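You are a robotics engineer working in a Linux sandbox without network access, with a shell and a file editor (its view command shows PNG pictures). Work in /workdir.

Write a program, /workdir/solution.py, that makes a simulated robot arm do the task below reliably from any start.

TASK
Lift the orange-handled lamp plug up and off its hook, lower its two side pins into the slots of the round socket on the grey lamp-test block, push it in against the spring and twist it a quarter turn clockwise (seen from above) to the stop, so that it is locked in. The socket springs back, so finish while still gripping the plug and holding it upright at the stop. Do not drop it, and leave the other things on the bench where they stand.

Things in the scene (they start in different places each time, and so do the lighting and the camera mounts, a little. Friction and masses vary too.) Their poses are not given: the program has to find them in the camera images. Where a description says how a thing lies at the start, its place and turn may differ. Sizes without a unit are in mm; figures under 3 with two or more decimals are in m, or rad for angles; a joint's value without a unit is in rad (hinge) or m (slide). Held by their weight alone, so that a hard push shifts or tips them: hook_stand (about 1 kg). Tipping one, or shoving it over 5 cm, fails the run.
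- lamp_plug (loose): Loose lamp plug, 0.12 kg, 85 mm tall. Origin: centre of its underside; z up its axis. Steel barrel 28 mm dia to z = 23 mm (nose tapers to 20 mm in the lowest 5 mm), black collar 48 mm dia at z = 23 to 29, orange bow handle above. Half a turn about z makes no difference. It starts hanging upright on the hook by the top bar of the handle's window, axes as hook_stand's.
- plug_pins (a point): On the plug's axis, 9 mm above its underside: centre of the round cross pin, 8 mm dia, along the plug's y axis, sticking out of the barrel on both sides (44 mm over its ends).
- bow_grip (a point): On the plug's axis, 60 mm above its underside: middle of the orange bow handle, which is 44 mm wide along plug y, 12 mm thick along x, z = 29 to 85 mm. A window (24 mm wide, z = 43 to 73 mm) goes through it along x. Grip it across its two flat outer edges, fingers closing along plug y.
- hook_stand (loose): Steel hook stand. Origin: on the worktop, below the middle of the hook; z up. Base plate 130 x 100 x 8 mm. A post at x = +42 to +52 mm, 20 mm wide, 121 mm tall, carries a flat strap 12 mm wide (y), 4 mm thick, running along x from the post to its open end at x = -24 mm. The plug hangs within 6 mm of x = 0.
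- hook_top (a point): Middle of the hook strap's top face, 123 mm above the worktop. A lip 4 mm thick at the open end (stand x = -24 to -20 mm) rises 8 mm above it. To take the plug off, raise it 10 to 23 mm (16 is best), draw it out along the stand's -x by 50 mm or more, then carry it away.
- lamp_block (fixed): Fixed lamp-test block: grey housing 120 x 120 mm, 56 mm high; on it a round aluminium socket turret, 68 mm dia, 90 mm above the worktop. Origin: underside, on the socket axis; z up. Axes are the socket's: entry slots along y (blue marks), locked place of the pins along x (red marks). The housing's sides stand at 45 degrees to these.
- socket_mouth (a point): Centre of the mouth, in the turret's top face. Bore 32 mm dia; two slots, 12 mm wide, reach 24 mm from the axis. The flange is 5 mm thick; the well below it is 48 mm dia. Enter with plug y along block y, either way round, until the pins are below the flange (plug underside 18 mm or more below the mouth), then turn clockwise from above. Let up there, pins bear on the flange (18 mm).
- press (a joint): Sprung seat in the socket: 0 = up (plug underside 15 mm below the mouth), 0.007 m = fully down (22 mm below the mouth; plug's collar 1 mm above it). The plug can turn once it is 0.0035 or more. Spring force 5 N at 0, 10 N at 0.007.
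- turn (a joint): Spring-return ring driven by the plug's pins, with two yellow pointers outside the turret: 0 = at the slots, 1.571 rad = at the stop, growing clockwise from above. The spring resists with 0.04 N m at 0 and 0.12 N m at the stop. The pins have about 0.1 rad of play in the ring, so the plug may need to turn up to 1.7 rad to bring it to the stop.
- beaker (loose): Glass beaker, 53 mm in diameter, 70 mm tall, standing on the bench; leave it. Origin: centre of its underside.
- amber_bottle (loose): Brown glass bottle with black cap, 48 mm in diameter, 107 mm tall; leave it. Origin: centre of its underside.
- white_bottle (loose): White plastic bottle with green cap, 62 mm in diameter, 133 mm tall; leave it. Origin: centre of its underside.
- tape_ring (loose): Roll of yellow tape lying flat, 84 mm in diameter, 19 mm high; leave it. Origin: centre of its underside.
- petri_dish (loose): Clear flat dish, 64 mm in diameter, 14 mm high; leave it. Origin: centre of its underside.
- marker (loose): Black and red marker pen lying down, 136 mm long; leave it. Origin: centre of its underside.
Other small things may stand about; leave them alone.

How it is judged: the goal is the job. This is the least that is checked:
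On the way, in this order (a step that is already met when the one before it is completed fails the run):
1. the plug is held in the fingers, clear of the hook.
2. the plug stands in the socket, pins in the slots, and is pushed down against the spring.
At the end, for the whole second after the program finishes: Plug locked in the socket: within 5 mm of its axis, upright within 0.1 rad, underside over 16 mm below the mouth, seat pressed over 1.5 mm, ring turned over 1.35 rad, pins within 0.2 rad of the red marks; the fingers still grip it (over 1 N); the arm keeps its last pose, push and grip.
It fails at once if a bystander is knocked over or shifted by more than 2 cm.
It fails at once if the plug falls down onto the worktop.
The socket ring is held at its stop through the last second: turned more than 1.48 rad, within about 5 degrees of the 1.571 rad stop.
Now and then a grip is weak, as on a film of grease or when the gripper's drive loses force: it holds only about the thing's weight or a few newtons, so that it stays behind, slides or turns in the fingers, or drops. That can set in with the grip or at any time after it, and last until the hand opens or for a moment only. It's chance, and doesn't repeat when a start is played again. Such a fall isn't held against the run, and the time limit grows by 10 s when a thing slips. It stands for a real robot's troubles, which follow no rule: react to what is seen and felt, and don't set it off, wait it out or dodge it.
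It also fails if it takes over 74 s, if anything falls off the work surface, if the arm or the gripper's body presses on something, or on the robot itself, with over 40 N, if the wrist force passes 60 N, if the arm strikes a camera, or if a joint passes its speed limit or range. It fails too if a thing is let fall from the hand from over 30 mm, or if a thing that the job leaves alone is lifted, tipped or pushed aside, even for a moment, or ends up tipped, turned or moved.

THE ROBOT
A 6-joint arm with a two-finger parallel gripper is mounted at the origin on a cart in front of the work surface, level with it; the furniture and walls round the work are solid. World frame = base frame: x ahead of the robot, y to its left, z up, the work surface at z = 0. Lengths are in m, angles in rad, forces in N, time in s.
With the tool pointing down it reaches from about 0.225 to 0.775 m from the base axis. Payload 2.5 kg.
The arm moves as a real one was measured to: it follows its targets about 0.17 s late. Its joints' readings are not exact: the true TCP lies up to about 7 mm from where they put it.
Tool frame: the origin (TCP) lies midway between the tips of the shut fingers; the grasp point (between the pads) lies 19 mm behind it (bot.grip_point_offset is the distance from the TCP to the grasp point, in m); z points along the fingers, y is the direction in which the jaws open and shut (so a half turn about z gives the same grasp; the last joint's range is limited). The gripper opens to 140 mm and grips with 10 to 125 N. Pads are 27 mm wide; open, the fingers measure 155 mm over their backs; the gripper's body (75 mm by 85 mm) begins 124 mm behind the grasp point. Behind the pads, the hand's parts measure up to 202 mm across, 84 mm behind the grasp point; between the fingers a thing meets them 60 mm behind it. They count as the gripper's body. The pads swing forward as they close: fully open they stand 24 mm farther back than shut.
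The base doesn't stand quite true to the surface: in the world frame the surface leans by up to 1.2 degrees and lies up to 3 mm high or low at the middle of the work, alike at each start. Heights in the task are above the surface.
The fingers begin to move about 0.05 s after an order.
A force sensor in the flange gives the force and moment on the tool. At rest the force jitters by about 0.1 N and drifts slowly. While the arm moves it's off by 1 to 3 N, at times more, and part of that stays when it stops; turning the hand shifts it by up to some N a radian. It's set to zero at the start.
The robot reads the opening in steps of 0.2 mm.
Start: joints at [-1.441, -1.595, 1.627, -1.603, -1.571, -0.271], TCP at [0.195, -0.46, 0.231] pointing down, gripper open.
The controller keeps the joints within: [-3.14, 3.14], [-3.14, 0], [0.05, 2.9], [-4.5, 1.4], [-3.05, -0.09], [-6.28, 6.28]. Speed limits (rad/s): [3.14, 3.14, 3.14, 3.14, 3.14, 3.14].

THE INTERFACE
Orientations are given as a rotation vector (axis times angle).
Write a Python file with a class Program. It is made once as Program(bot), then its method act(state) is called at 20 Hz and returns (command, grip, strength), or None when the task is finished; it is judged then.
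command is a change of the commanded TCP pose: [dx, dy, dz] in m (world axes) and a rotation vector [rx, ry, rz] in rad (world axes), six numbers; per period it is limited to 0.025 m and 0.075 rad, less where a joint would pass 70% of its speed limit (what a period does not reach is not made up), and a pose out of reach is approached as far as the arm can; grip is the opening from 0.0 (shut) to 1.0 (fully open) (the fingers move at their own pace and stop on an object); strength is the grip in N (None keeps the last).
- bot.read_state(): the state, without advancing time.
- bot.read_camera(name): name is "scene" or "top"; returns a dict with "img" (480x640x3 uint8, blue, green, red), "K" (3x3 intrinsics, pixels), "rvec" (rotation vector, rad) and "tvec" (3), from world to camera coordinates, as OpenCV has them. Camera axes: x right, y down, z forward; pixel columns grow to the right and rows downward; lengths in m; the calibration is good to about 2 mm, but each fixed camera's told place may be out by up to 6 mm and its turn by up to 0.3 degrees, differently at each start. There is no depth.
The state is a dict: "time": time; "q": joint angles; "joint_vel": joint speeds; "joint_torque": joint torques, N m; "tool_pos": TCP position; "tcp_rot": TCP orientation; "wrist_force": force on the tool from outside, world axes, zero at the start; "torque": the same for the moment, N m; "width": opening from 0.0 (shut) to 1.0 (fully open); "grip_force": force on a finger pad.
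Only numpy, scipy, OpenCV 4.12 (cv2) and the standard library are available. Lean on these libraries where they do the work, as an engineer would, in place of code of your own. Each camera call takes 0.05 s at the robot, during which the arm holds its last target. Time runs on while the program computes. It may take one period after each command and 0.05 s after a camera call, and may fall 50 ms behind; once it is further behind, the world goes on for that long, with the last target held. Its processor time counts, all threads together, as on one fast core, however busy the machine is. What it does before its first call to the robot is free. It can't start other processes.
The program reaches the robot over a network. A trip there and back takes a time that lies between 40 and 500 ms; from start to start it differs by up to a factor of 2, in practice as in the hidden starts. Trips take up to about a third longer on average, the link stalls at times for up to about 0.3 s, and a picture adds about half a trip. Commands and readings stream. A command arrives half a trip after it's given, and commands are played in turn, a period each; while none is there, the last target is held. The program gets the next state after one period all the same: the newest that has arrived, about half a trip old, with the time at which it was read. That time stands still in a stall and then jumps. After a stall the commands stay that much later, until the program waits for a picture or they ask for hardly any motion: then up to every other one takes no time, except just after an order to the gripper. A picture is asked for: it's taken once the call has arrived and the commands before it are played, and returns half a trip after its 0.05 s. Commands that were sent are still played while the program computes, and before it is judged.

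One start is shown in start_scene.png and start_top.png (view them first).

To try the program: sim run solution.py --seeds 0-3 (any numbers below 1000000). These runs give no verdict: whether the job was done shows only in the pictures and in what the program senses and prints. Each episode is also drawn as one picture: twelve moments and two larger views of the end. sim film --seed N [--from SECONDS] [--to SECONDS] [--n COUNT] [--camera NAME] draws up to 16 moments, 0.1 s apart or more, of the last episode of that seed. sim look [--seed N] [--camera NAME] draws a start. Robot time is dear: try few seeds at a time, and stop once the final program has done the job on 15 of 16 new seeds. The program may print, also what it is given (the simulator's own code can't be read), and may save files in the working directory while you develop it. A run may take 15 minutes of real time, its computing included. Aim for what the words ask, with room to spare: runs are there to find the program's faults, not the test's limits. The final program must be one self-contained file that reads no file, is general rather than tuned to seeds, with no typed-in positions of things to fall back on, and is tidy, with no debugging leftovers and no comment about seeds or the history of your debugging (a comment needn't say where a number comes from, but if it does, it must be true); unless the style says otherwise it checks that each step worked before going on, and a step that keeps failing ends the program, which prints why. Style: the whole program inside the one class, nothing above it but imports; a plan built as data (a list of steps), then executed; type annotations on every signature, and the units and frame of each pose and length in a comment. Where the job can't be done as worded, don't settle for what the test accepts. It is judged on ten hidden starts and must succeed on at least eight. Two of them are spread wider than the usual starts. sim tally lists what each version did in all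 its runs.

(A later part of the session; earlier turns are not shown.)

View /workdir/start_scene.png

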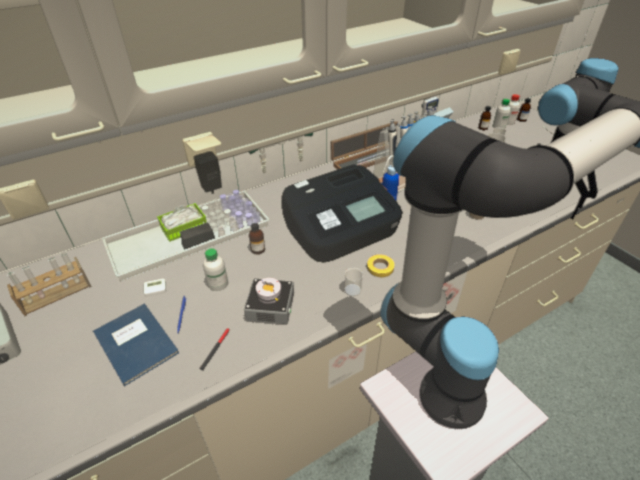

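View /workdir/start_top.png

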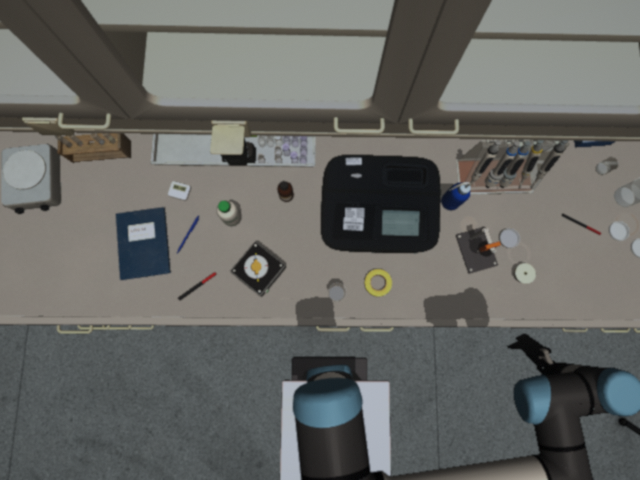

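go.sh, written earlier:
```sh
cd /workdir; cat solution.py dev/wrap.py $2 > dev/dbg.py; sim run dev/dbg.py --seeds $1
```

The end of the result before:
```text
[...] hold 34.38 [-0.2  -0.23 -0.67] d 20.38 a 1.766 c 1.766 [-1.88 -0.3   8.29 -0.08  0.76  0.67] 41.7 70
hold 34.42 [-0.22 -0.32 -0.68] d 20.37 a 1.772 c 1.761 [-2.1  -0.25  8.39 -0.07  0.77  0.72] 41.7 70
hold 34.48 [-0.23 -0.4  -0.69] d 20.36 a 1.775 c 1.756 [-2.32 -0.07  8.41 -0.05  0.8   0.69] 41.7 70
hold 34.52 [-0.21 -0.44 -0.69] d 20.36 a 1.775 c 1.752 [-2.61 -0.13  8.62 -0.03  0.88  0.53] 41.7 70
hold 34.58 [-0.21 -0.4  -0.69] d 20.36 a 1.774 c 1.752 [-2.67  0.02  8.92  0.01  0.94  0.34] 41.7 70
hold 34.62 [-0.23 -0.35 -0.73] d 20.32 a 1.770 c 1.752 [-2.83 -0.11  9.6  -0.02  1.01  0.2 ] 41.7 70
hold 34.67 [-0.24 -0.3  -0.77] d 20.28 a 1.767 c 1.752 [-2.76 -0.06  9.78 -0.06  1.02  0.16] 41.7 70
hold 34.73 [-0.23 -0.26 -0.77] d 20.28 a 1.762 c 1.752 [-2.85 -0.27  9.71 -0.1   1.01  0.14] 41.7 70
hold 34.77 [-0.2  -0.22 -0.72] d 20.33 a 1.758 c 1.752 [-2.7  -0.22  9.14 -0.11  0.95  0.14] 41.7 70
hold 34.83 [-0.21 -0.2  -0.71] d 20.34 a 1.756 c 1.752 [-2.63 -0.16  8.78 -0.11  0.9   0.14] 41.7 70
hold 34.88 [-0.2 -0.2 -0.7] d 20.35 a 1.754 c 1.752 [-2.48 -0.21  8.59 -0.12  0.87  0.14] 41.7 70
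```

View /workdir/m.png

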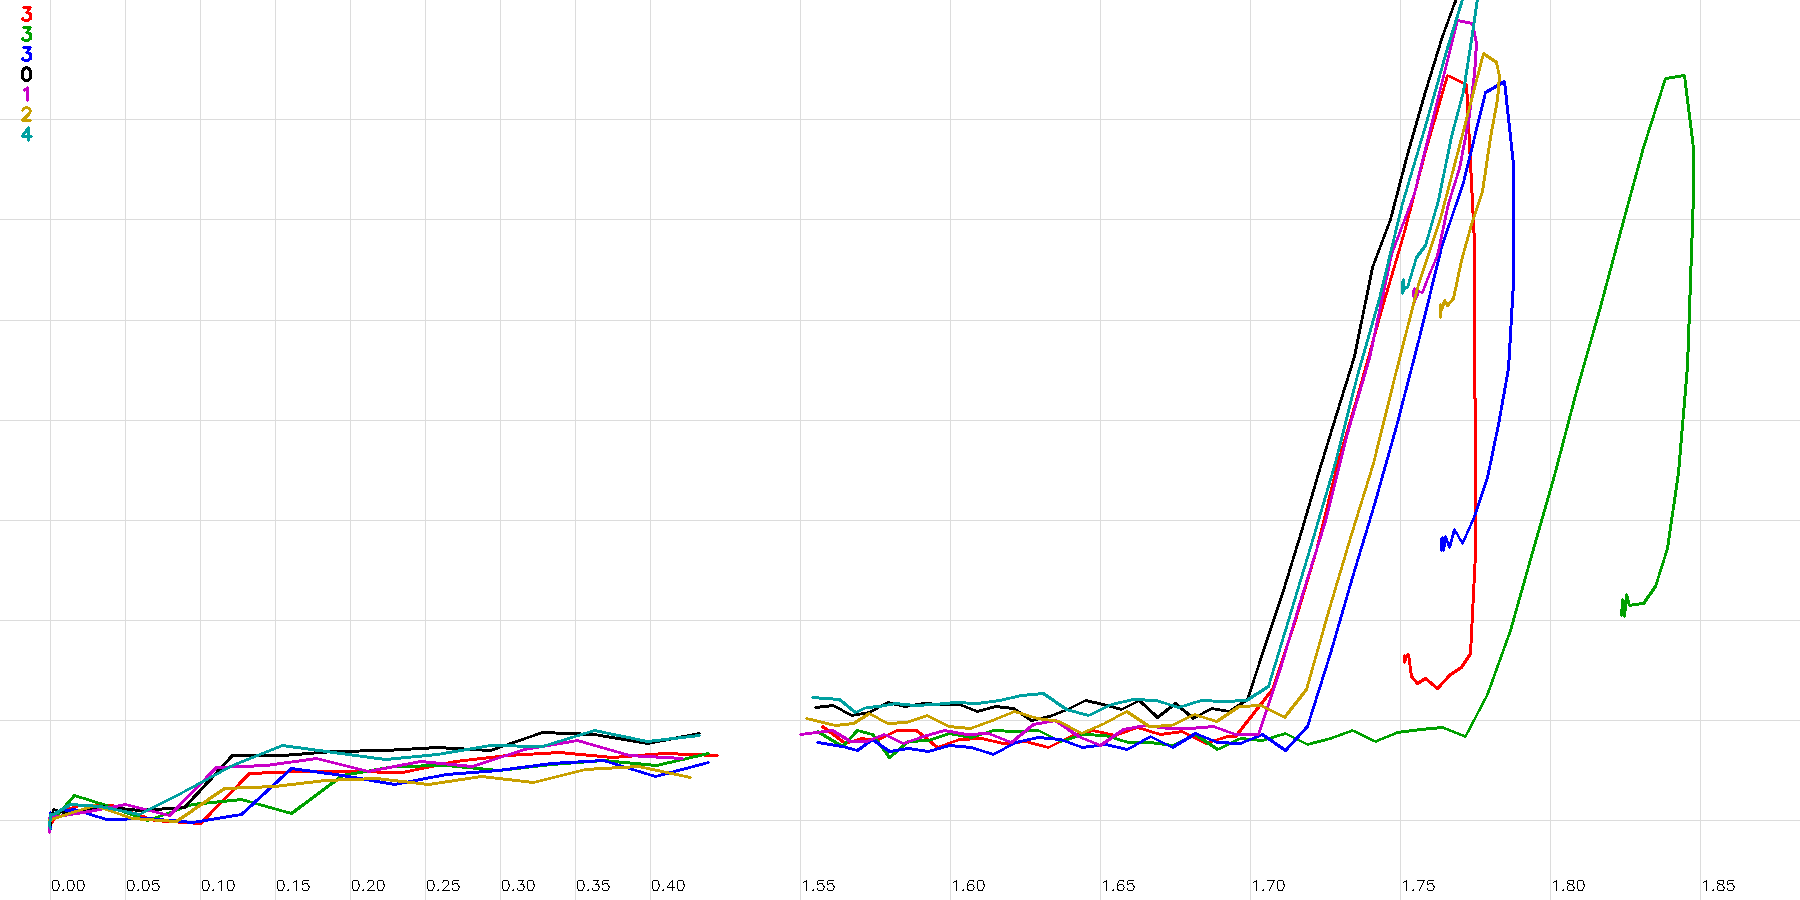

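```bash
cd /workdir; cat > dev/ed.py <<'E'
class Ed:
    def __init__(s,f='solution.py'): s.f=f; s.s=open(f).read()
    def __call__(s,a,b):
        assert s.s.count(a)==1,(s.s.count(a),a); s.s=s.s.replace(a,b)
    def between(s,a,b,new):
        i=s.s.index(a); j=s.s.index(b,i); s.s=s.s[:i]+new+s.s[j:]
    def save(s): open(s.f,'w').write(s.s)
E
python3 - <<'E'
import sys; sys.path.insert(0,'dev'); from ed import Ed
r=Ed()
r('''        lock = [step("press", self.press), step("turn", self.turn), step("hold", self.hold)]
''','''        finish = [step("meet stop", self.meet_stop), step("hold", self.hold)]
        lock = [step("press", self.press), step("turn", self.turn), *finish]
''')
r('''            "grip again": [step("regrip", self.regrip), *lock],
''','''            "grip again": [step("regrip", self.regrip), *lock],
            "turn on": finish,
''')
r('''            self.tare()
            for _ in self.move(raised + 0.058''','''            if self.grip_is_weak():
                raise self.Fault("the grip has lost its force")
            self.tare()
            for _ in self.move(raised + 0.058''')
r.between("    def touch_flange","        self.tare()\n        while self.load()[2] < 2.5",'''    def touch_flange(self) -> Iterator[None]:
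        """Learn the height of the mouth by setting the plug's nose on the flange beside it."""
        above = self.block[:2] + self.hand_eye
        yield from self.move(np.r_[above, self.touch_z + 0.048], self.facing_yaw())
        yield from self.settle()
        astray = self.see_held_plug()[:2] - self.block_in_scene
        # A plug that has slid down in the fingers seems to have come towards the camera.
        sight = self.camera_place(self.backdrop) - np.r_[above, self.point[2]]
        sight /= np.linalg.norm(sight[:2])
        slide = max(astray @ sight[:2] - 0.006, 0.0) * sight
        self.touch_z += slide[2]
        self.socket = above - astray + slide[:2]
        aside = self.turned([self.FLANGE_RADIUS, 0.0, 0.0], self.block[2])[:2]
        spot = min(self.socket + aside, self.socket - aside, key=np.linalg.norm)
        yield from self.move(np.r_[spot, self.touch_z + 0.018])
        yield from self.settle()
''')
r("np.r_[self.block[:2], self.TRAVEL_Z], self.facing_yaw())","np.r_[self.block[:2] + self.hand_eye, self.TRAVEL_Z], self.facing_yaw())")
r('''            self.bear_down()
            yield
        self.touch_z = self.state["tool_pos"][2]
        yield from self.move(np.r_[spot, self.touch_z + 0.010])''','''            self.bear_down(0.006)
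            yield from self.wait(self.PERIOD)
        self.touch_z = self.state["tool_pos"][2]
        yield from self.move(np.r_[spot, self.touch_z + 0.008])''')
r("np.r_[self.socket, self.touch_z + 0.010]","np.r_[self.socket, self.point[2]]")
r("np.r_[self.socket, self.touch_z + 0.003], self.slot_yaw)\n        yield from self.settle()\n","np.r_[self.socket, self.point[2]], self.slot_yaw)\n        yield from self.settle()\n        self.tare()\n")
r('''        self.tare()
        blocked = 0.0  # s
        while self.load()[2] < 16.0''','''        blocked = 0.0  # s
        while self.load()[2] < 13.5''')
r("(self.load()[2] > 10.0)","(self.load()[2] > 11.0)")
r('''            self.bear_down()
            self.give_way()
            yield
''','''            self.bear_down(0.007 if self.depth() < self.FULL_DEPTH - 0.003 else 0.003)
            self.give_way()
            yield from self.wait(self.PERIOD)
''')
r.between("    def turn(self)","    def stand_clear",'''    def turn(self) -> Iterator[None]:
        """Turn clockwise about the plug's axis until just short of the stop."""
        while self.angle() < 1.54:
            if self.load()[5] > 0.45:
                raise self.Fault(f"the plug sticks at {self.angle():.2f} rad", "grip again")
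            yield from self.twist(rate=0.7, limit=min(self.angle() + 0.35, 1.58))
        self.tare()

    def meet_stop(self) -> Iterator[None]:
        """Turn on slowly until the moment rises above that of the ring's spring."""
        while self.load()[5] < 0.12:
            if self.angle() > 1.9:
                raise self.Fault("the plug turns in the fingers", "grip again")
            yield from self.twist(rate=0.1, limit=self.angle() + 0.04)

    def hold(self) -> Iterator[None]:
        """Keep a light moment against the stop and see that it stays."""
        yield from self.move(self.point, self.heading(self.yaw) - 0.004)
        yield from self.wait(0.7)
        if self.grip_is_weak():
            raise self.Fault("the grip has lost its force", "grip again")
        if self.load()[5] < 0.06:
            raise self.Fault("the plug does not bear on the stop", "turn on")

''')
r('''    def bear_down(self) -> None:
        """Lower the target by one period's worth, but no more than LEAD below the arm."""
        self.point[2] = max(self.point[2] - 0.006 * self.PERIOD, self.state["tool_pos"][2] - self.LEAD)
''','''    def bear_down(self, speed: float) -> None:
        """Lower the target for one period at `speed` (m/s), to no more than LEAD below the arm."""
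        lowest = self.state["tool_pos"][2] - self.LEAD
        self.point[2] = max(self.point[2] - speed * self.PERIOD, lowest)

    def twist(self, rate: float, limit: float) -> Iterator[None]:
        """Turn clockwise for one period at `rate` (rad/s), up to `limit` (rad) from the slots."""
        if self.grip_is_weak():
            raise self.Fault("the grip has lost its force", "grip again")
        self.yaw = min(self.yaw, max(self.yaw - rate * self.PERIOD, self.slot_yaw - limit))
        self.give_way()
        yield from self.wait(self.PERIOD)
''')
r("LEAD = 0.0021 ","LEAD = 0.0022 ")
r("self.touch_z + 0.028], speed=0.05)","self.touch_z + 0.020], speed=0.05)")
r.save()
w=Ed('dev/wrap.py'); w("'hold':","'meet stop':lambda:round(s.angle(),3),'hold':"); w.save()
E
time bash dev/go.sh 5-12
```

```text
seed 5: ran (36.35 s, 1.02 s of it while the program computed)
  peaks (forces smoothed over 0.04 s; joint_speed as a share of its limit): {'wrist_N': 18.48, 'joint_speed': 0.44}
  printed:
    logs/8_831.pkl
    0.0 find socket (([465.6, 279.8]), (1.38), ([2.9, 2.6]))
    0.8 find hand [ 2.2 -3.4]
    1.1 find plug (([ 417.5, -342.8]), (-0.186))
    6.9 grip ('shift', ([0., 0., 0.]), 41.7, ([-0.6,  0.7,  4.7]))
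    10.3 unhook (([ 0.8, -0.1,  0.1]), 'side', (-0.0))
    17.6 touch flange ((141.6), ([6.9, 0.5]))
    21.9 gauge plug (([3.6, 2. ]), 'off', ([ 4.5, -0. ,  0. ]), 'pitch', (-0.011), 'dyaw', (3.0), ([-2.3,  0.3,  0. ]))
    29.7 press ('shift', ([ -0.1,  -0. , -29. ]), (141.6), 'maxlat', ([3.7, 0.7]), ([-0.7, -0. ,  8.4]))
    32.2 turn ('shift', ([-0.2, -0.2,  0. ]), (1.553), 'maxlat', ([3.2, 2.2]))
    33.9 meet stop 1.73
    35.0 hold ((1.733), ([-0. ,  0.7, -0. ]), (0.22), (20.6), 41.7)
    35.0 s: the plug is locked in and held at the stop
seed 6: ran (39.28 s, 0.86 s of it while the program computed)
  peaks (forces smoothed over 0.04 s; joint_speed as a share of its limit): {'wrist_N': 17.84, 'joint_speed': 0.44}
  printed:
    logs/6_344.pkl
    0.0 find socket (([599.5, 277.6]), (-1.321), ([8.8, 3.5]))
    0.9 find hand [-1.   1.9]
    1.3 find plug (([ 457.1, -464. ]), (-0.229))
    7.4 grip ('shift', ([0., 0., 0.]), 41.7, ([-0.4,  0.7,  3.7]))
    10.8 unhook (([-0.2, -0.3,  0.4]), 'side', (0.0))
    19.5 touch flange ((144.2), ([5.3, 2. ]))
    24.0 gauge plug (([2.8, 2.8]), 'off', ([ 4.6, -0. ,  0. ]), 'pitch', (-0.012), 'dyaw', (3.1), ([-2.6,  2.5,  0. ]))
    32.4 press ('shift', ([ -0.2,  -0. , -29.2]), (144.0), 'maxlat', ([4.1, 0.7]), ([-0.8,  0.1,  8.8]))
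    35.0 turn ('shift', ([-0., -0.,  0.]), (1.547), 'maxlat', ([1.4, 1.8]))
    36.8 meet stop 1.728
    37.8 hold ((1.731), ([-0.2, -0.5, -0.4]), (0.18), (20.4), 41.7)
    37.8 s: the plug is locked in and held at the stop
seed 7: ran (36.78 s, 0.91 s of it while the program computed)
  peaks (forces smoothed over 0.04 s; joint_speed as a share of its limit): {'wrist_N': 18.19, 'joint_speed': 0.44}
  printed:
    logs/7_874.pkl
    0.0 find socket (([480.6, 284. ]), (-1.726), ([-9. ,  1.7]))
    0.8 find hand [-1.8 -1.3]
    1.1 find plug (([ 454.5, -286.4]), (0.016))
    7.0 grip ('shift', ([0., 0., 0.]), 41.7, ([-0.5,  0.4,  4.9]))
    10.3 unhook (([0.1, 0.5, 0. ]), 'side', (-0.0))
    17.9 touch flange ((140.9), ([ 4.8, -0.1]))
    22.2 gauge plug (([2.2, 0.9]), 'off', ([ 3.6, -0. ,  0. ]), 'pitch', (-0.008), 'dyaw', (2.8), ([-0.2,  2.1,  0. ]))
    30.1 press ('shift', ([ -0.,  -0., -29.]), (141.0), 'maxlat', ([3.8, 0.6]), ([-0.7, -0. ,  8.4]))
    32.6 turn ('shift', ([-0.3, -0.4,  0. ]), (1.55), 'maxlat', ([3.3, 2.7]))
    34.3 meet stop 1.73
    35.4 hold ((1.734), ([-0. ,  0.4, -0.5]), (0.19), (20.6), 41.7)
    35.4 s: the plug is locked in and held at the stop
seed 8: ran (37.01 s, 1.02 s of it while the program computed)
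  peaks (forces smoothed over 0.04 s; joint_speed as a share of its limit): {'wrist_N': 17.7, 'joint_speed': 0.44}
  printed:
    logs/5_821.pkl
    0.0 find socket (([551.7, 200.2]), (1.395), ([ 8.7, -0.2]))
    0.9 find hand [1.5 1.5]
    1.2 find plug (([ 416.2, -352.5]), (0.252))
    7.3 grip ('shift', ([0., 0., 0.]), 41.7, ([-0.7,  0.5,  4.9]))
    10.8 unhook (([0.3, 0. , 0.4]), 'side', (0.0))
    18.2 touch flange ((142.1), ([7.7, 0.9]))
    22.4 gauge plug (([2.1, 3.3]), 'off', ([ 3.3, -0. ,  0. ]), 'pitch', (-0.023), 'dyaw', (2.5), ([ 2.5, -3.9,  0. ]))
    30.4 press ('shift', ([ -0.1,  -0. , -29. ]), (142.1), 'maxlat', ([4.2, 0.7]), ([-1. , -0.3,  8.6]))
    32.9 turn ('shift', ([0.1, 0.1, 0. ]), (1.547), 'maxlat', ([2.2, 1.8]))
    34.5 meet stop 1.723
    35.6 hold ((1.727), ([ 0. , -0.3,  0.6]), (0.2), (20.2), 41.7)
    35.6 s: the plug is locked in and held at the stop
seed 9: ran (36.5 s, 1.16 s of it while the program computed)
  peaks (forces smoothed over 0.04 s; joint_speed as a share of its limit): {'wrist_N': 18.98, 'joint_speed': 0.44}
  printed:
    logs/9_246.pkl
    0.0 find socket (([476.4, 213.2]), (-1.51), ([-11. ,   2.2]))
    1.0 find hand [-5.5 -3.6]
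    1.2 find plug (([ 457.8, -395.8]), (0.059))
    7.2 grip ('shift', ([0., 0., 0.]), 41.7, ([-0.9,  0.6,  4.3]))
    10.5 unhook (([ 0.6, -0.1, -0.1]), 'side', (0.0))
    18.0 touch flange ((140.6), ([-1.1, -2.1]))
    22.3 gauge plug (([-4.1, -0.9]), 'off', ([ 4.4, -0. ,  0. ]), 'pitch', (-0.016), 'dyaw', (2.7), ([1.6, 1.9, 0. ]))
    29.9 press ('shift', ([ -0.1,   0. , -29.1]), (140.5), 'maxlat', ([4. , 0.7]), ([-0.7,  0.2,  8.5]))
    32.4 turn ('shift', ([-0.1, -0.1,  0. ]), (1.553), 'maxlat', ([1.8, 2.6]))
    34.1 meet stop 1.72
    35.1 hold ((1.724), ([ 0.3,  0.5, -0.4]), (0.17), (20.6), 41.7)
    35.1 s: the plug is locked in and held at the stop
seed 10: ran (36.76 s, 1.1 s of it while the program computed)
  peaks (forces smoothed over 0.04 s; joint_speed as a share of its limit): {'wrist_N': 19.25, 'joint_speed': 0.44}
  printed:
    logs/10_771.pkl
    0.0 find socket (([431.8, 274.4]), (1.302), ([0.7, 0.2]))
    0.9 find hand [ 0.5 -4.6]
    1.1 find plug (([ 437. , -247.5]), (0.196))
    7.2 grip ('shift', ([0., 0., 0.]), 41.9, ([-1.3,  0.9,  5.8]))
    10.6 unhook (([ 0.1,  0.2, -0.3]), 'side', (0.0))
    17.9 touch flange ((140.0), ([ 4.9, -2. ]))
    22.1 gauge plug (([ 2.2, -1. ]), 'off', ([4.2, 0. , 0. ]), 'pitch', (-0.021), 'dyaw', (2.6), ([-1.1, -1.5,  0. ]))
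    30.0 press ('shift', ([ -0.1,  -0. , -29. ]), (140.0), 'maxlat', ([4.4, 0.8]), ([-1. , -0.1,  8.3]))
    32.5 turn ('shift', ([0., 0., 0.]), (1.553), 'maxlat', ([1.1, 1.1]))
    34.3 meet stop 1.73
    35.4 hold ((1.734), ([-0.1,  0.3, -0.1]), (0.17), (20.5), 41.7)
    35.4 s: the plug is locked in and held at the stop
seed 11: ran (36.79 s, 1.23 s of it while the program computed)
  peaks (forces smoothed over 0.04 s; joint_speed as a share of its limit): {'wrist_N': 16.32, 'joint_speed': 0.44}
  printed:
    logs/11_340.pkl
    0.0 find socket (([593.2, 190.6]), (-1.565), ([1.2, 1.2]))
    0.9 find hand [ 6.8 -0.2]
    1.2 find plug (([ 397.2, -336.1]), (-0.205))
    7.2 grip ('shift', ([0., 0., 0.]), 41.7, ([-0.6,  0.6,  5.2]))
    10.5 unhook (([0.2, 0.4, 0.1]), 'side', (-0.0))
    18.0 touch flange ((143.0), ([13.5,  0.6]))
    22.3 gauge plug (([11.2,  1.8]), 'off', ([ 5.1, -0.1,  0. ]), 'pitch', (-0.015), 'dyaw', (3.0), ([ 1.3, -0.8,  0. ]))
    30.1 press ('shift', ([ -0.2,  -0. , -29.1]), (143.0), 'maxlat', ([3.7, 0.8]), ([-0.9, -0.2,  8.4]))
    32.6 turn ('shift', ([0., 0., 0.]), (1.55), 'maxlat', ([1.2, 1.1]))
    34.3 meet stop 1.724
    35.4 hold ((1.728), ([ 0.1, -0.1,  0.1]), (0.19), (20.4), 41.7)
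    35.4 s: the plug is locked in and held at the stop
seed 12: ran (37.17 s, 1.29 s of it while the program computed)
  peaks (forces smoothed over 0.04 s; joint_speed as a share of its limit): {'wrist_N': 19.13, 'joint_speed': 0.44}
  printed:
    logs/12_347.pkl
    0.0 find socket (([471.2, 332.2]), (-1.541), ([-0.4, -6.2]))
    0.9 find hand [ 2.2 -6.5]
    1.2 find plug (([ 445.9, -286.6]), (-0.376))
    7.5 grip ('shift', ([0., 0., 0.]), 41.7, ([-0.8,  0.7,  5.4]))
    10.9 unhook (([-0. , -0.4,  0.5]), 'side', (0.0))
    18.2 touch flange ((141.6), ([ 6.1, -4.1]))
    22.4 gauge plug (([ 1.9, -2.8]), 'off', ([ 3.9, -0. ,  0. ]), 'pitch', (-0.014), 'dyaw', (3.3), ([-0.1, -1.3,  0. ]))
    30.4 press ('shift', ([ -0.1,  -0. , -29.1]), (141.6), 'maxlat', ([4.8, 1.6]), ([-1.4, -0.3,  7.8]))
    32.9 turn ('shift', ([-0.1, -0.1,  0. ]), (1.547), 'maxlat', ([2.8, 2. ]))
    34.7 meet stop 1.738
    35.8 hold ((1.742), ([-0. ,  0.3, -0.3]), (0.21), (20.6), 41.7)
    35.8 s: the plug is locked in and held at the stop
seed 5 drawn, picture: /workdir/pics/film_16_5.png
seed 6 drawn, picture: /workdir/pics/film_16_6.png
seed 7 drawn, picture: /workdir/pics/film_16_7.png
seed 8 drawn, picture: /workdir/pics/film_16_8.png
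seed 9 drawn, picture: /workdir/pics/film_16_9.png
seed 10 drawn, picture: /workdir/pics/film_16_10.png
seed 11 drawn, picture: /workdir/pics/film_16_11.png
seed 12 drawn, picture: /workdir/pics/film_16_12.png
8 run

real	7m31.578s
user	0m0.091s
sys	0m0.064s
```

```bash
cd /workdir; sim tally; for t in 12; do sim film --seed 12 --from 29 --to 37 --n 4 --camera scene; done; python3 dev/pics.py 5 6 7 11 12
```

View /workdir/pics/film_16_6.png

```text
version 1, dev/grab.py: 2 runs, on seeds 0-1; peak wrist force 0 N, highest fall 0 mm, largest shift of a thing to be left alone 0 mm
version 2, dev/explore.py: 1 runs, on seeds 0; peak wrist force 21 N, highest fall 0 mm, largest shift of a thing to be left alone 0 mm
version 3, dev/dbg.py: 1 runs, on seeds 1; peak wrist force 24 N, highest fall 0 mm, largest shift of a thing to be left alone 0 mm
version 4, dev/dbg.py: 4 runs, on seeds 1-4; peak wrist force 34 N, highest fall 6 mm, largest shift of a thing to be left alone 0 mm
version 5, dev/dbg.py: 8 runs, on seeds 5-12; peak wrist force 19 N, highest fall 0 mm, largest shift of a thing to be left alone 0 mm
The program as it stands hasn't run.
picture: /workdir/pics/part_0_12.png
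```

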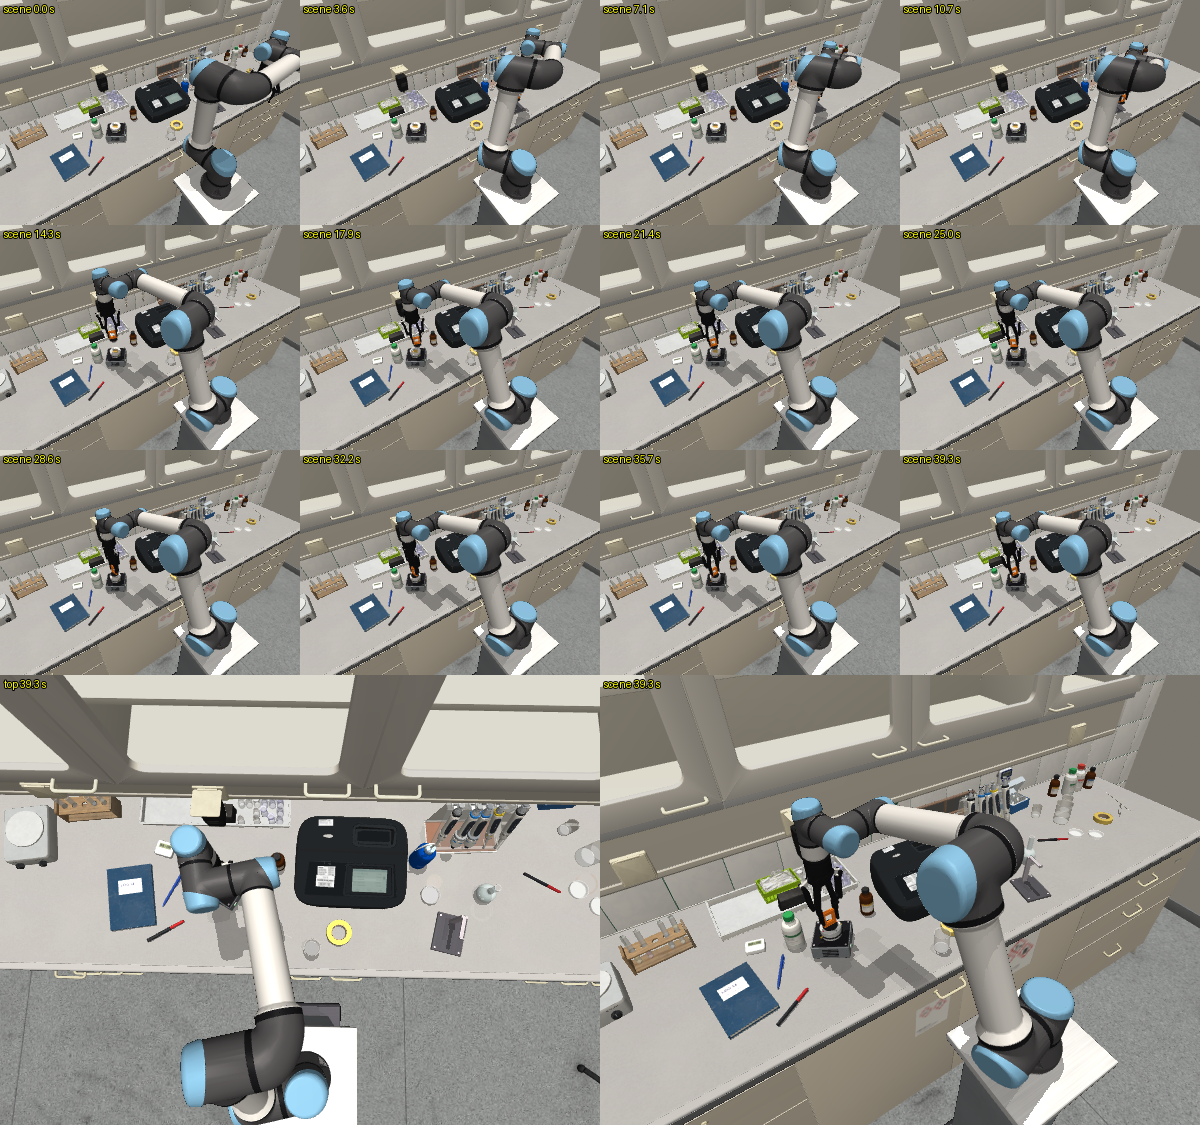

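```bash
cd /workdir; python3 - <<'E'
import sys; sys.path.insert(0,'dev'); from ed import Ed
r=Ed()
r.between("    def grip(self)","    def unhook",'''    def grip(self) -> Iterator[None]:
        """Take hold of the plug on its hook."""
        yield from self.close(remedy="fetch again")

''')
r("raised + 0.058 * outward","raised + 0.062 * outward")
r('''        self.touch_z = self.state["tool_pos"][2]
        yield from self.move(np.r_[spot, self.touch_z + 0.008])''','''        yield from self.wait(0.3)
        self.touch_z = self.state["tool_pos"][2] + self.GIVE * self.load()[2]
        yield from self.move(np.r_[spot, self.touch_z + 0.003])''')
r('''    LEAD = ''','''    GIVE = 1.5e-5           # m/N, of the gripped plug pressed on steel
    LEAD = ''')
r('''        """View the plug from both faces: the mean gives the hand's axis, the rest its offset."""
        yield from self.move(np.r_[self.socket, self.point[2]])
''','''        """View the plug from both faces: the mean gives the hand's axis, the rest its offset.

        The plug stays just over the flange, which catches it should it slide.
        """
''')
r("self.yaw + (np.pi if self.yaw < self.plug[2] + 1.0 else -np.pi)):",'self.yaw + np.copysign(np.pi, self.state["q"][5])):')
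r('''        yield from self.move(np.r_[self.socket, self.point[2]], self.slot_yaw)
''','''        yield from self.move(self.point, self.slot_yaw)
        yield from self.move(np.r_[self.socket, self.point[2]], speed=0.05)
''')
r("self.heading(self.yaw) - 0.004)","self.heading(self.yaw) + 0.002)")
r("self.load()[5] < 0.06","self.load()[5] < 0.05")
r("yield from self.move(self.point, self.slot_yaw, rate=0.8)","yield from self.move(self.point, self.slot_yaw, rate=0.8)\n        yield from self.move(self.point + 0.002 * self.UP)")
r.between('''        self.tare()
        self.opening, self.pitch''',"    def move(",'''        self.pitch = 0.0
        yield from self.close(remedy="grip again")

    # ------------------------------------------------------------------ moving and feeling

    def close(self, remedy: str) -> Iterator[None]:
        """Close on the handle, slowly so that the plug centres without swinging, and check it."""
        self.tare()
        for self.opening in self.HANDLE_WIDTH + np.linspace(0.020, -0.004, 20):
            yield
        self.opening = 0.0
        for _ in range(30):
            yield
            if self.state["grip_force"] > 0.9 * self.GRIP_FORCE:
                break
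        if abs(self.width() - self.HANDLE_WIDTH) > 0.005 or self.grip_is_weak():
            raise self.Fault(f"no firm grip: {1000 * self.width():.0f} mm, "
                             f"{self.state['grip_force']:.0f} N", remedy)
        self.holding = True

''')
r('''        if quality < 0.7:
            raise self.Fault("the finger''','''        if quality < 0.5:
            raise self.Fault("the finger''')
r.save()
E
cat > dev/marg.py <<'E'
import sys; sys.path.insert(0,'dev')
from off import *
import glob
rng=np.random.default_rng(0)
fit0=p.fit; Q=[]
def fit(*a,**k):
    r=fit0(*a,**k); Q.append(round(r[1],2)); return r
p.fit=fit
def aug(v,k):
    if k==0: return v
    g=rng.uniform(.55,1.25)*np.exp(rng.normal(0,.08,3)); return dict(v,img=np.clip(v['img']*g+rng.normal(0,2,v['img'].shape),0,255).astype('u1'))
for f in sorted(glob.glob('logs/*'),key=lambda f:int(f[5:].split('_')[0]))[1:]:
    log,pics=pickle.load(open(f,'rb')); out=[]
    for k in range(3):
        b.v={'scene':aug(pics[0][1],k),'top':aug(pics[1][1],k)}; Q.clear()
        try:
            run(p.find_socket()); run(p.find_hand()); run(p.find_plug())
        except Exception as e: print(f,k,'FAIL',e); continue
        x=np.r_[p.block[:2]*1e3,p.block[2]%np.pi*57.3,p.block_in_scene*1e3,p.hand_eye*1e3,p.plug[:2]*1e3,p.plug[2]*57.3]
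        top=b.v['top']; s0=p.match(top,p.block_at,p.block,.09,3)[0]; s1=p.match(top,p.block_at,p.block+[0,0,np.pi/2],.09,3)[0]
        im=cv2.GaussianBlur(top['img'].astype('f4'),(0,0),1.5); w=im[...,2]-im[...,0]; u=p.project(top,np.array([[*p.block[:2],.09]]))[0].astype(int)
        ws=w[u[1]-5:u[1]+6,u[0]-5:u[0]+6].max()-np.median(w)
        if k==0: x0=x
        print(f,k,Q,'%.3f %.3f warm %.0f'%(s0,s1,ws),(x-x0).round(1))
E
python3 dev/marg.py
```

```text
logs/1_347.pkl 0 [np.float64(0.95), np.float64(0.95), np.float64(0.99), np.float64(0.91), np.float64(0.99)] 0.894 0.882 warm 132 [0. 0. 0. 0. 0. 0. 0. 0. 0. 0.]
logs/1_347.pkl 1 [np.float64(0.95), np.float64(0.95), np.float64(0.99), np.float64(0.94), np.float64(0.97)] 0.892 0.880 warm 134 [ 0.1 -0.   0.   0.   0.   0.  -0.   0.3 -0.3 -0.1]
logs/1_347.pkl 2 [np.float64(0.94), np.float64(0.94), np.float64(0.99), np.float64(0.91), np.float64(0.98)] 0.890 0.879 warm 133 [ 0.  -0.   0.   0.1 -0.2  0.   0.   0.   0.2  0. ]
logs/2_410.pkl 0 [np.float64(0.98), np.float64(0.96), np.float64(0.98), np.float64(0.91), np.float64(0.99)] 0.961 0.949 warm 130 [0. 0. 0. 0. 0. 0. 0. 0. 0. 0.]
logs/2_410.pkl 1 [np.float64(0.98), np.float64(0.96), np.float64(0.98), np.float64(0.91), np.float64(0.97)] 0.963 0.951 warm 154 [ 0.   0.   0.  -0.  -0.  -0.   0.   0.2 -0.3  0.1]
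logs/2_410.pkl 2 [np.float64(0.98), np.float64(0.96), np.float64(0.98), np.float64(0.91), np.float64(0.97)] 0.961 0.948 warm 133 [ 0.  -0.   0.  -0.  -0.  -0.  -0.   0.   0.1  0.1]
logs/3_36.pkl 0 [np.float64(0.98), np.float64(0.97), np.float64(0.98), np.float64(0.96), np.float64(0.99)] 0.944 0.934 warm 124 [0. 0. 0. 0. 0. 0. 0. 0. 0. 0.]
logs/3_36.pkl 1 [np.float64(0.97), np.float64(0.96), np.float64(0.98), np.float64(0.96), np.float64(0.94)] 0.941 0.932 warm 117 [-0.   0.   0.   0.1  0.1 -0.   0.   0.   0.3 -0. ]
logs/3_36.pkl 2 [np.float64(0.97), np.float64(0.97), np.float64(0.98), np.float64(0.96), np.float64(0.96)] 0.943 0.934 warm 132 [ 0.  -0.  -0.1  0.1  0.  -0.  -0.  -0.   0.  -0. ]
logs/4_571.pkl 0 [np.float64(0.96), np.float64(0.96), np.float64(0.99), np.float64(0.89), np.float64(0.99)] 0.946 0.937 warm 110 [0. 0. 0. 0. 0. 0. 0. 0. 0. 0.]
logs/4_571.pkl 1 [np.float64(0.95), np.float64(0.96), np.float64(0.99), np.float64(0.88), np.float64(0.98)] 0.945 0.937 warm 129 [ 0.   0.   0.1  0.   0.  -0.  -0.   0.1 -0.1 -0.1]
logs/4_571.pkl 2 [np.float64(0.95), np.float64(0.96), np.float64(0.98), np.float64(0.88), np.float64(0.95)] 0.946 0.937 warm 80 [-0.1 -0.1  0.5 -0.  -0.  -0.   0.   0.1 -0.   0.2]
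logs/5_821.pkl 0 [np.float64(0.98), np.float64(0.95), np.float64(0.97), np.float64(0.94), np.float64(0.98)] 0.937 0.925 warm 125 [0. 0. 0. 0. 0. 0. 0. 0. 0. 0.]
logs/5_821.pkl 1 [np.float64(0.98), np.float64(0.95), np.float64(0.96), np.float64(0.94), np.float64(0.93)] 0.934 0.922 warm 110 [-0.  -0.   0.   0.1  0.  -0.  -0.  -0.2  0.2 -0. ]
logs/5_821.pkl 2 [np.float64(0.97), np.float64(0.93), np.float64(0.96), np.float64(0.94), np.float64(0.92)] 0.934 0.922 warm 111 [-0.1 -0.  -0.   0.1  0.1 -0.  -0.   0.1  0.1  0. ]
logs/6_344.pkl 0 [np.float64(0.97), np.float64(0.96), np.float64(0.97), np.float64(0.92), np.float64(0.99)] 0.892 0.882 warm 98 [0. 0. 0. 0. 0. 0. 0. 0. 0. 0.]
logs/6_344.pkl 1 [np.float64(0.97), np.float64(0.96), np.float64(0.95), np.float64(0.91), np.float64(0.81)] 0.888 0.879 warm 53 [-0.   0.   0.1  0.  -0.  -0.   0.2 -0.   0.5  0. ]
logs/6_344.pkl 2 [np.float64(0.97), np.float64(0.96), np.float64(0.95), np.float64(0.91), np.float64(0.85)] 0.890 0.879 warm 65 [ 0.   0.1  0.   0.  -0.1  0.   0.1  0.   0.4 -0. ]
logs/7_874.pkl 0 [np.float64(0.98), np.float64(0.97), np.float64(0.98), np.float64(0.92), np.float64(0.98)] 0.955 0.944 warm 109 [0. 0. 0. 0. 0. 0. 0. 0. 0. 0.]
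logs/7_874.pkl 1 [np.float64(0.98), np.float64(0.96), np.float64(0.98), np.float64(0.92), np.float64(0.96)] 0.954 0.943 warm 139 [-0.  -0.  -0.  -0.  -0.   0.   0.  -0.  -0.1  0. ]
logs/7_874.pkl 2 [np.float64(0.98), np.float64(0.97), np.float64(0.97), np.float64(0.92), np.float64(0.93)] 0.953 0.942 warm 96 [-0.   0.   0.   0.1  0.  -0.   0.  -0.1  0.   0. ]
logs/8_831.pkl 0 [np.float64(0.98), np.float64(0.96), np.float64(0.98), np.float64(0.91), np.float64(0.98)] 0.953 0.944 warm 113 [0. 0. 0. 0. 0. 0. 0. 0. 0. 0.]
logs/8_831.pkl 1 [np.float64(0.98), np.float64(0.96), np.float64(0.98), np.float64(0.91), np.float64(0.93)] 0.949 0.940 warm 99 [ 0.  -0.  -0.1 -0.1  0.  -0.  -0.  -0.2 -0.1  0. ]
logs/8_831.pkl 2 [np.float64(0.98), np.float64(0.96), np.float64(0.98), np.float64(0.91), np.float64(0.92)] 0.949 0.940 warm 96 [-0.  -0.  -0.  -0.   0.  -0.  -0.  -0.2 -0.1  0.1]
logs/9_246.pkl 0 [np.float64(0.96), np.float64(0.96), np.float64(0.97), np.float64(0.93), np.float64(0.99)] 0.934 0.925 warm 120 [0. 0. 0. 0. 0. 0. 0. 0. 0. 0.]
logs/9_246.pkl 1 [np.float64(0.96), np.float64(0.96), np.float64(0.96), np.float64(0.93), np.float64(0.94)] 0.932 0.922 warm 93 [-0.  -0.   0.1 -0.1  0.1 -0.   0.1  0.   0.   0. ]
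logs/9_246.pkl 2 [np.float64(0.96), np.float64(0.96), np.float64(0.97), np.float64(0.93), np.float64(0.96)] 0.933 0.923 warm 141 [-0.  -0.   0.  -0.   0.  -0.1  0.1 -0.1  0.   0. ]
logs/10_771.pkl 0 [np.float64(0.99), np.float64(0.97), np.float64(0.99), np.float64(0.88), np.float64(0.99)] 0.981 0.970 warm 126 [0. 0. 0. 0. 0. 0. 0. 0. 0. 0.]
logs/10_771.pkl 1 [np.float64(0.99), np.float64(0.97), np.float64(0.98), np.float64(0.87), np.float64(0.96)] 0.978 0.966 warm 121 [ 0.  -0.   0.  -0.   0.1 -0.   0.   0.1  0.3 -0. ]
logs/10_771.pkl 2 [np.float64(0.99), np.float64(0.97), np.float64(0.98), np.float64(0.87), np.float64(0.95)] 0.979 0.969 warm 126 [ 0.1  0.2 -0.   0.1  0.1  0.  -0.   0.5 -0.9  0. ]
logs/11_340.pkl 0 [np.float64(0.97), np.float64(0.92), np.float64(0.98), np.float64(0.92), np.float64(0.99)] 0.887 0.877 warm 99 [0. 0. 0. 0. 0. 0. 0. 0. 0. 0.]
logs/11_340.pkl 1 [np.float64(0.96), np.float64(0.92), np.float64(0.98), np.float64(0.91), np.float64(0.97)] 0.886 0.876 warm 110 [ 0.  -0.   0.  -0.2  0.4  0.  -0.   0.  -0.1 -0. ]
logs/11_340.pkl 2 [np.float64(0.96), np.float64(0.92), np.float64(0.97), np.float64(0.91), np.float64(0.93)] 0.885 0.875 warm 57 [ 0.   0.  -0.1 -0.5  0.4  0.  -0.   0.1  0.3  0. ]
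logs/12_347.pkl 0 [np.float64(0.98), np.float64(0.97), np.float64(0.98), np.float64(0.92), np.float64(0.99)] 0.971 0.961 warm 124 [0. 0. 0. 0. 0. 0. 0. 0. 0. 0.]
logs/12_347.pkl 1 [np.float64(0.98), np.float64(0.97), np.float64(0.98), np.float64(0.92), np.float64(0.96)] 0.968 0.958 warm 129 [-0.   0.  -0.   0.   0.  -0.  -0.   0.2  0.2  0. ]
logs/12_347.pkl 2 [np.float64(0.98), np.float64(0.97), np.float64(0.98), np.float64(0.91), np.float64(0.93)] 0.968 0.958 warm 87 [-0.   0.  -0.1  0.   0.  -0.   0.  -0.1  0.2 -0. ]
```

```bash
cd /workdir; python3 - <<'E'
import sys; sys.path.insert(0,'dev'); from ed import Ed
r=Ed()
r('''        self.block, _ = self.fit(top, self.block_at, pose, steps, skip=1)
''','''        pose, _ = self.fit(top, self.block_at, pose, steps, skip=1)
        # The housing looks the same after a quarter turn; the yellow slots and pointers do not.
        self.block = max(pose, pose + [0.0, 0.0, np.pi / 2], key=lambda trial: self.match(
            top, self.block_at, trial, self.MOUTH_Z, 1, self.WARMTH)[0])
''')
r('''            prism("turret foot", "flange", ring(34), 57, 74),
''','''            prism("turret foot", "flange", ring(34), 57, 74),
            *[prism("pointer", "pointer", box(-3, 3, y, y + 8), 68, 72) for y in (-43, 35)],
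''')
r('''        "bar": (35, 105, 220),
''','''        "bar": (35, 105, 220), "pointer": (15, 150, 195),
''')
r('''    REDNESS = np.array([[0.0], [-1.0], [1.0]])  # red minus green: zero for all grey and black
''','''    REDNESS = np.array([[0.0], [-1.0], [1.0]])  # red less green: shows orange, hides grey and black
    WARMTH = np.array([[-1.0], [0.0], [1.0]])   # red less blue: shows yellow as well
''')
r('''        smooth = cv2.GaussianBlur(view["img"].astype(np.float32), (0, 0), 1.5)
        warmth = smooth[..., 2] - smooth[..., 0]
''','''        warmth = cv2.GaussianBlur(view["img"] @ self.WARMTH, (0, 0), 1.5)
''')
r("quality < 0.8","quality < 0.7")
r.save()
E
cat > dev/marg2.py <<'E'
exec(open('dev/marg.py').read().split("for f in")[0])
for f in sorted(glob.glob('logs/*'),key=lambda f:int(f[5:].split('_')[0]))[1:]:
    log,pics=pickle.load(open(f,'rb')); 
    for k in range(2):
        g=1 if k==0 else rng.uniform(.55,1.1)*np.exp(rng.normal(0,.08,3))
        A=lambda v:dict(v,img=np.clip(v['img']*g+rng.normal(0,k,v['img'].shape),0,255).astype('u1'))
        b.v={'scene':A(pics[0][1]),'top':A(pics[1][1])}; run(p.find_socket()); top=b.v['top']; Q.clear()
        m=[round(p.match(top,p.block_at,p.block+[0,0,a],.09,1,p.WARMTH)[0],2) for a in(0,np.pi/2)]
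        o=[]
        for n,v,st in pics[4:7]:
            b.v={'scene':A(v)}; p.state=st; p.point=st['tool_pos']; p.yaw=p.heading(); p.touch_z=.141; s=p.see_held_plug(); o+=[*((s[:2]-p.point[:2])*1e3),s[2]*10]
        print(f,k,p.block,p.block_in_scene,m,np.array(Q),np.round(o,1))
for sd in range(13,24):
    b.v={'top':dict(d['top'][0],img=cv2.imread(f'looks/top_{sd}.png'))}; top=b.v['top']
    pose=p.fit(top,p.block_at,p.search(top,p.block_at,.09,np.pi)[1],(.001,.001,.02),skip=1)[0]
    print(sd,pose,[round(p.match(top,p.block_at,pose+[0,0,a],.09,1,p.WARMTH)[0],2) for a in(0,np.pi/2)])
E
python3 dev/marg2.py
```

```text
logs/1_347.pkl 0 [0.4236 0.1403 1.321 ] [0.4113 0.1492] [0.9, 0.79] [0.92 0.91 0.94] [ -6.    6.5  -0.3  -6.6   6.6  -0.4 -13.3  10.   -0.1]
logs/1_347.pkl 1 [0.4236 0.1403 1.3212] [0.4113 0.1492] [0.9, 0.79] [0.91 0.91 0.94] [ -5.6   6.2  -0.2  -6.6   6.5  -0.4 -13.1  10.   -0.1]
logs/2_410.pkl 0 [ 0.4475  0.2067 -1.5521] [0.4495 0.213 ] [0.95, 0.79] [0.95 0.95 0.96] [ 3.2 -1.  -0.2  3.1 -1.1 -0.2 -3.7  1.9 -0.2]
logs/2_410.pkl 1 [ 0.4475  0.2067 -1.5519] [0.4495 0.213 ] [0.89, 0.75] [0.95 0.96 0.96] [ 3.2 -1.  -0.2  3.2 -1.1 -0.1 -3.5  1.8 -0.2]
logs/3_36.pkl 0 [ 0.5434  0.2856 -1.7031] [0.5463 0.2871] [0.85, 0.7] [0.94 0.95 0.94] [  0.   -0.9  -0.4  -0.1  -0.9  -0.4 -12.    2.9   0. ]
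logs/3_36.pkl 1 [ 0.5434  0.2855 -1.7026] [0.5463 0.2871] [0.8, 0.67] [0.95 0.95 0.94] [  0.2  -0.9  -0.5   0.2  -1.   -0.4 -11.6   2.8   0.1]
logs/4_571.pkl 0 [ 0.4814  0.2109 -1.4796] [0.4853 0.2072] [0.89, 0.75] [0.98 0.97 0.97] [ 1.4  0.1 -0.2  1.4  0.2 -0.2 -9.5  4.7 -0.1]
logs/4_571.pkl 1 [ 0.4813  0.2109 -1.4809] [0.4853 0.2072] [0.92, 0.77] [0.97 0.97 0.97] [ 1.5  0.1 -0.2  1.5  0.2 -0.2 -9.4  4.7 -0.2]
logs/5_821.pkl 0 [0.5517 0.2002 1.3954] [0.5605 0.2   ] [0.64, 0.51] [0.97 0.97 0.96] [ 7.4 -3.6 -0.4  7.4 -3.9  0.   3.7 -2.4 -0.4]
logs/5_821.pkl 1 [0.5517 0.2001 1.3965] [0.5605 0.2   ] [0.6, 0.48] [0.95 0.95 0.92] [ 8.  -3.8 -0.2  7.8 -4.   0.   3.6 -2.2 -0.2]
logs/6_344.pkl 0 [ 0.5995  0.2776 -1.3218] [0.6083 0.2811] [0.91, 0.78] [0.96 0.96 0.96] [ 6.   0.8 -0.4  6.3  0.5 -0.2 -0.9  2.8 -0.1]
logs/6_344.pkl 1 [ 0.5995  0.2776 -1.321 ] [0.6084 0.2811] [0.87, 0.74] [0.95 0.95 0.94] [ 5.8  0.8 -0.2  6.   0.6 -0.  -1.2  2.9 -0.3]
logs/7_874.pkl 0 [ 0.4806  0.284  -1.7252] [0.4716 0.2857] [0.85, 0.7] [0.95 0.95 0.93] [ -7.9   0.   -0.3  -8.2  -0.1  -0.2 -14.1   1.7   0.1]
logs/7_874.pkl 1 [ 0.4806  0.2839 -1.7262] [0.4717 0.2857] [0.8, 0.64] [0.94 0.95 0.93] [ -7.8   0.   -0.4  -7.9  -0.2  -0.3 -13.6   1.6   0.2]
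logs/8_831.pkl 0 [0.4656 0.2798 1.3813] [0.4686 0.2824] [0.74, 0.6] [0.96 0.95 0.95] [ 2.9 -0.3 -0.2  2.5 -0.4 -0.3 -4.9  2.2  0.1]
logs/8_831.pkl 1 [0.4656 0.2798 1.3807] [0.4687 0.2823] [0.73, 0.59] [0.95 0.93 0.93] [ 2.9 -0.3 -0.1  2.3 -0.4 -0.1 -5.   2.2 -0.2]
logs/9_246.pkl 0 [ 0.4764  0.2132 -1.5088] [0.4653 0.2155] [0.88, 0.74] [0.97 0.97 0.96] [-2.9  1.4 -0.  -3.2  1.6 -0.1 -9.6  4.3 -0.2]
logs/9_246.pkl 1 [ 0.4763  0.2131 -1.5096] [0.4654 0.2155] [0.87, 0.72] [0.97 0.96 0.95] [-2.7  1.3  0.2 -3.2  1.6 -0.  -9.7  4.4 -0.3]
logs/10_771.pkl 0 [0.4318 0.2745 1.3016] [0.4326 0.2746] [0.93, 0.79] [0.96 0.96 0.97] [ 2.5 -0.2 -0.4  2.4 -0.2 -0.3 -3.3  1.8 -0.1]
logs/10_771.pkl 1 [0.4318 0.2744 1.3013] [0.4325 0.2746] [0.93, 0.77] [0.96 0.96 0.96] [ 2.8 -0.3 -0.3  2.6 -0.2 -0.2 -3.   1.7 -0.2]
logs/11_340.pkl 0 [ 0.5932  0.1906 -1.5656] [0.5943 0.192 ] [0.89, 0.78] [0.95 0.95 0.96] [ -8.2  -0.9  -0.3  -8.2  -1.3  -0.2 -16.    1.8  -0.2]
logs/11_340.pkl 1 [ 0.5932  0.1906 -1.5651] [0.5942 0.192 ] [0.9, 0.79] [0.95 0.95 0.96] [ -8.1  -1.   -0.3  -8.1  -1.3  -0.1 -16.    1.9  -0.1]
logs/12_347.pkl 0 [ 0.4712  0.3322 -1.5411] [0.4708 0.326 ] [0.93, 0.78] [0.97 0.97 0.97] [ 0.2 -3.9 -0.2  0.1 -4.  -0.2 -5.9 -2.4 -0.1]
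logs/12_347.pkl 1 [ 0.4712  0.3322 -1.5421] [0.4708 0.326 ] [0.86, 0.7] [0.95 0.95 0.94] [ 0.1 -3.9 -0.1  0.1 -3.9 -0.  -5.9 -2.4 -0.3]
13 [ 0.5352  0.1653 -1.2522] [0.95, 0.79]
14 [ 0.477   0.2513 -1.2217] [0.93, 0.78]
15 [ 0.5147  0.2839 -1.3206] [0.88, 0.74]
16 [ 0.457   0.1546 -1.4299] [0.9, 0.74]
17 [ 0.5241  0.1976 -1.4786] [0.83, 0.69]
18 [ 0.4577  0.2681 -1.3932] [0.9, 0.76]
19 [ 0.5282  0.219  -1.469 ] [0.93, 0.79]
20 [ 0.5704  0.2814 -1.711 ] [0.88, 0.76]
21 [ 0.5749  0.2165 -1.4691] [0.93, 0.8]
22 [0.5018 0.1505 1.2447] [0.81, 0.65]
23 [ 0.4534  0.2641 -1.2429] [0.82, 0.73]
```

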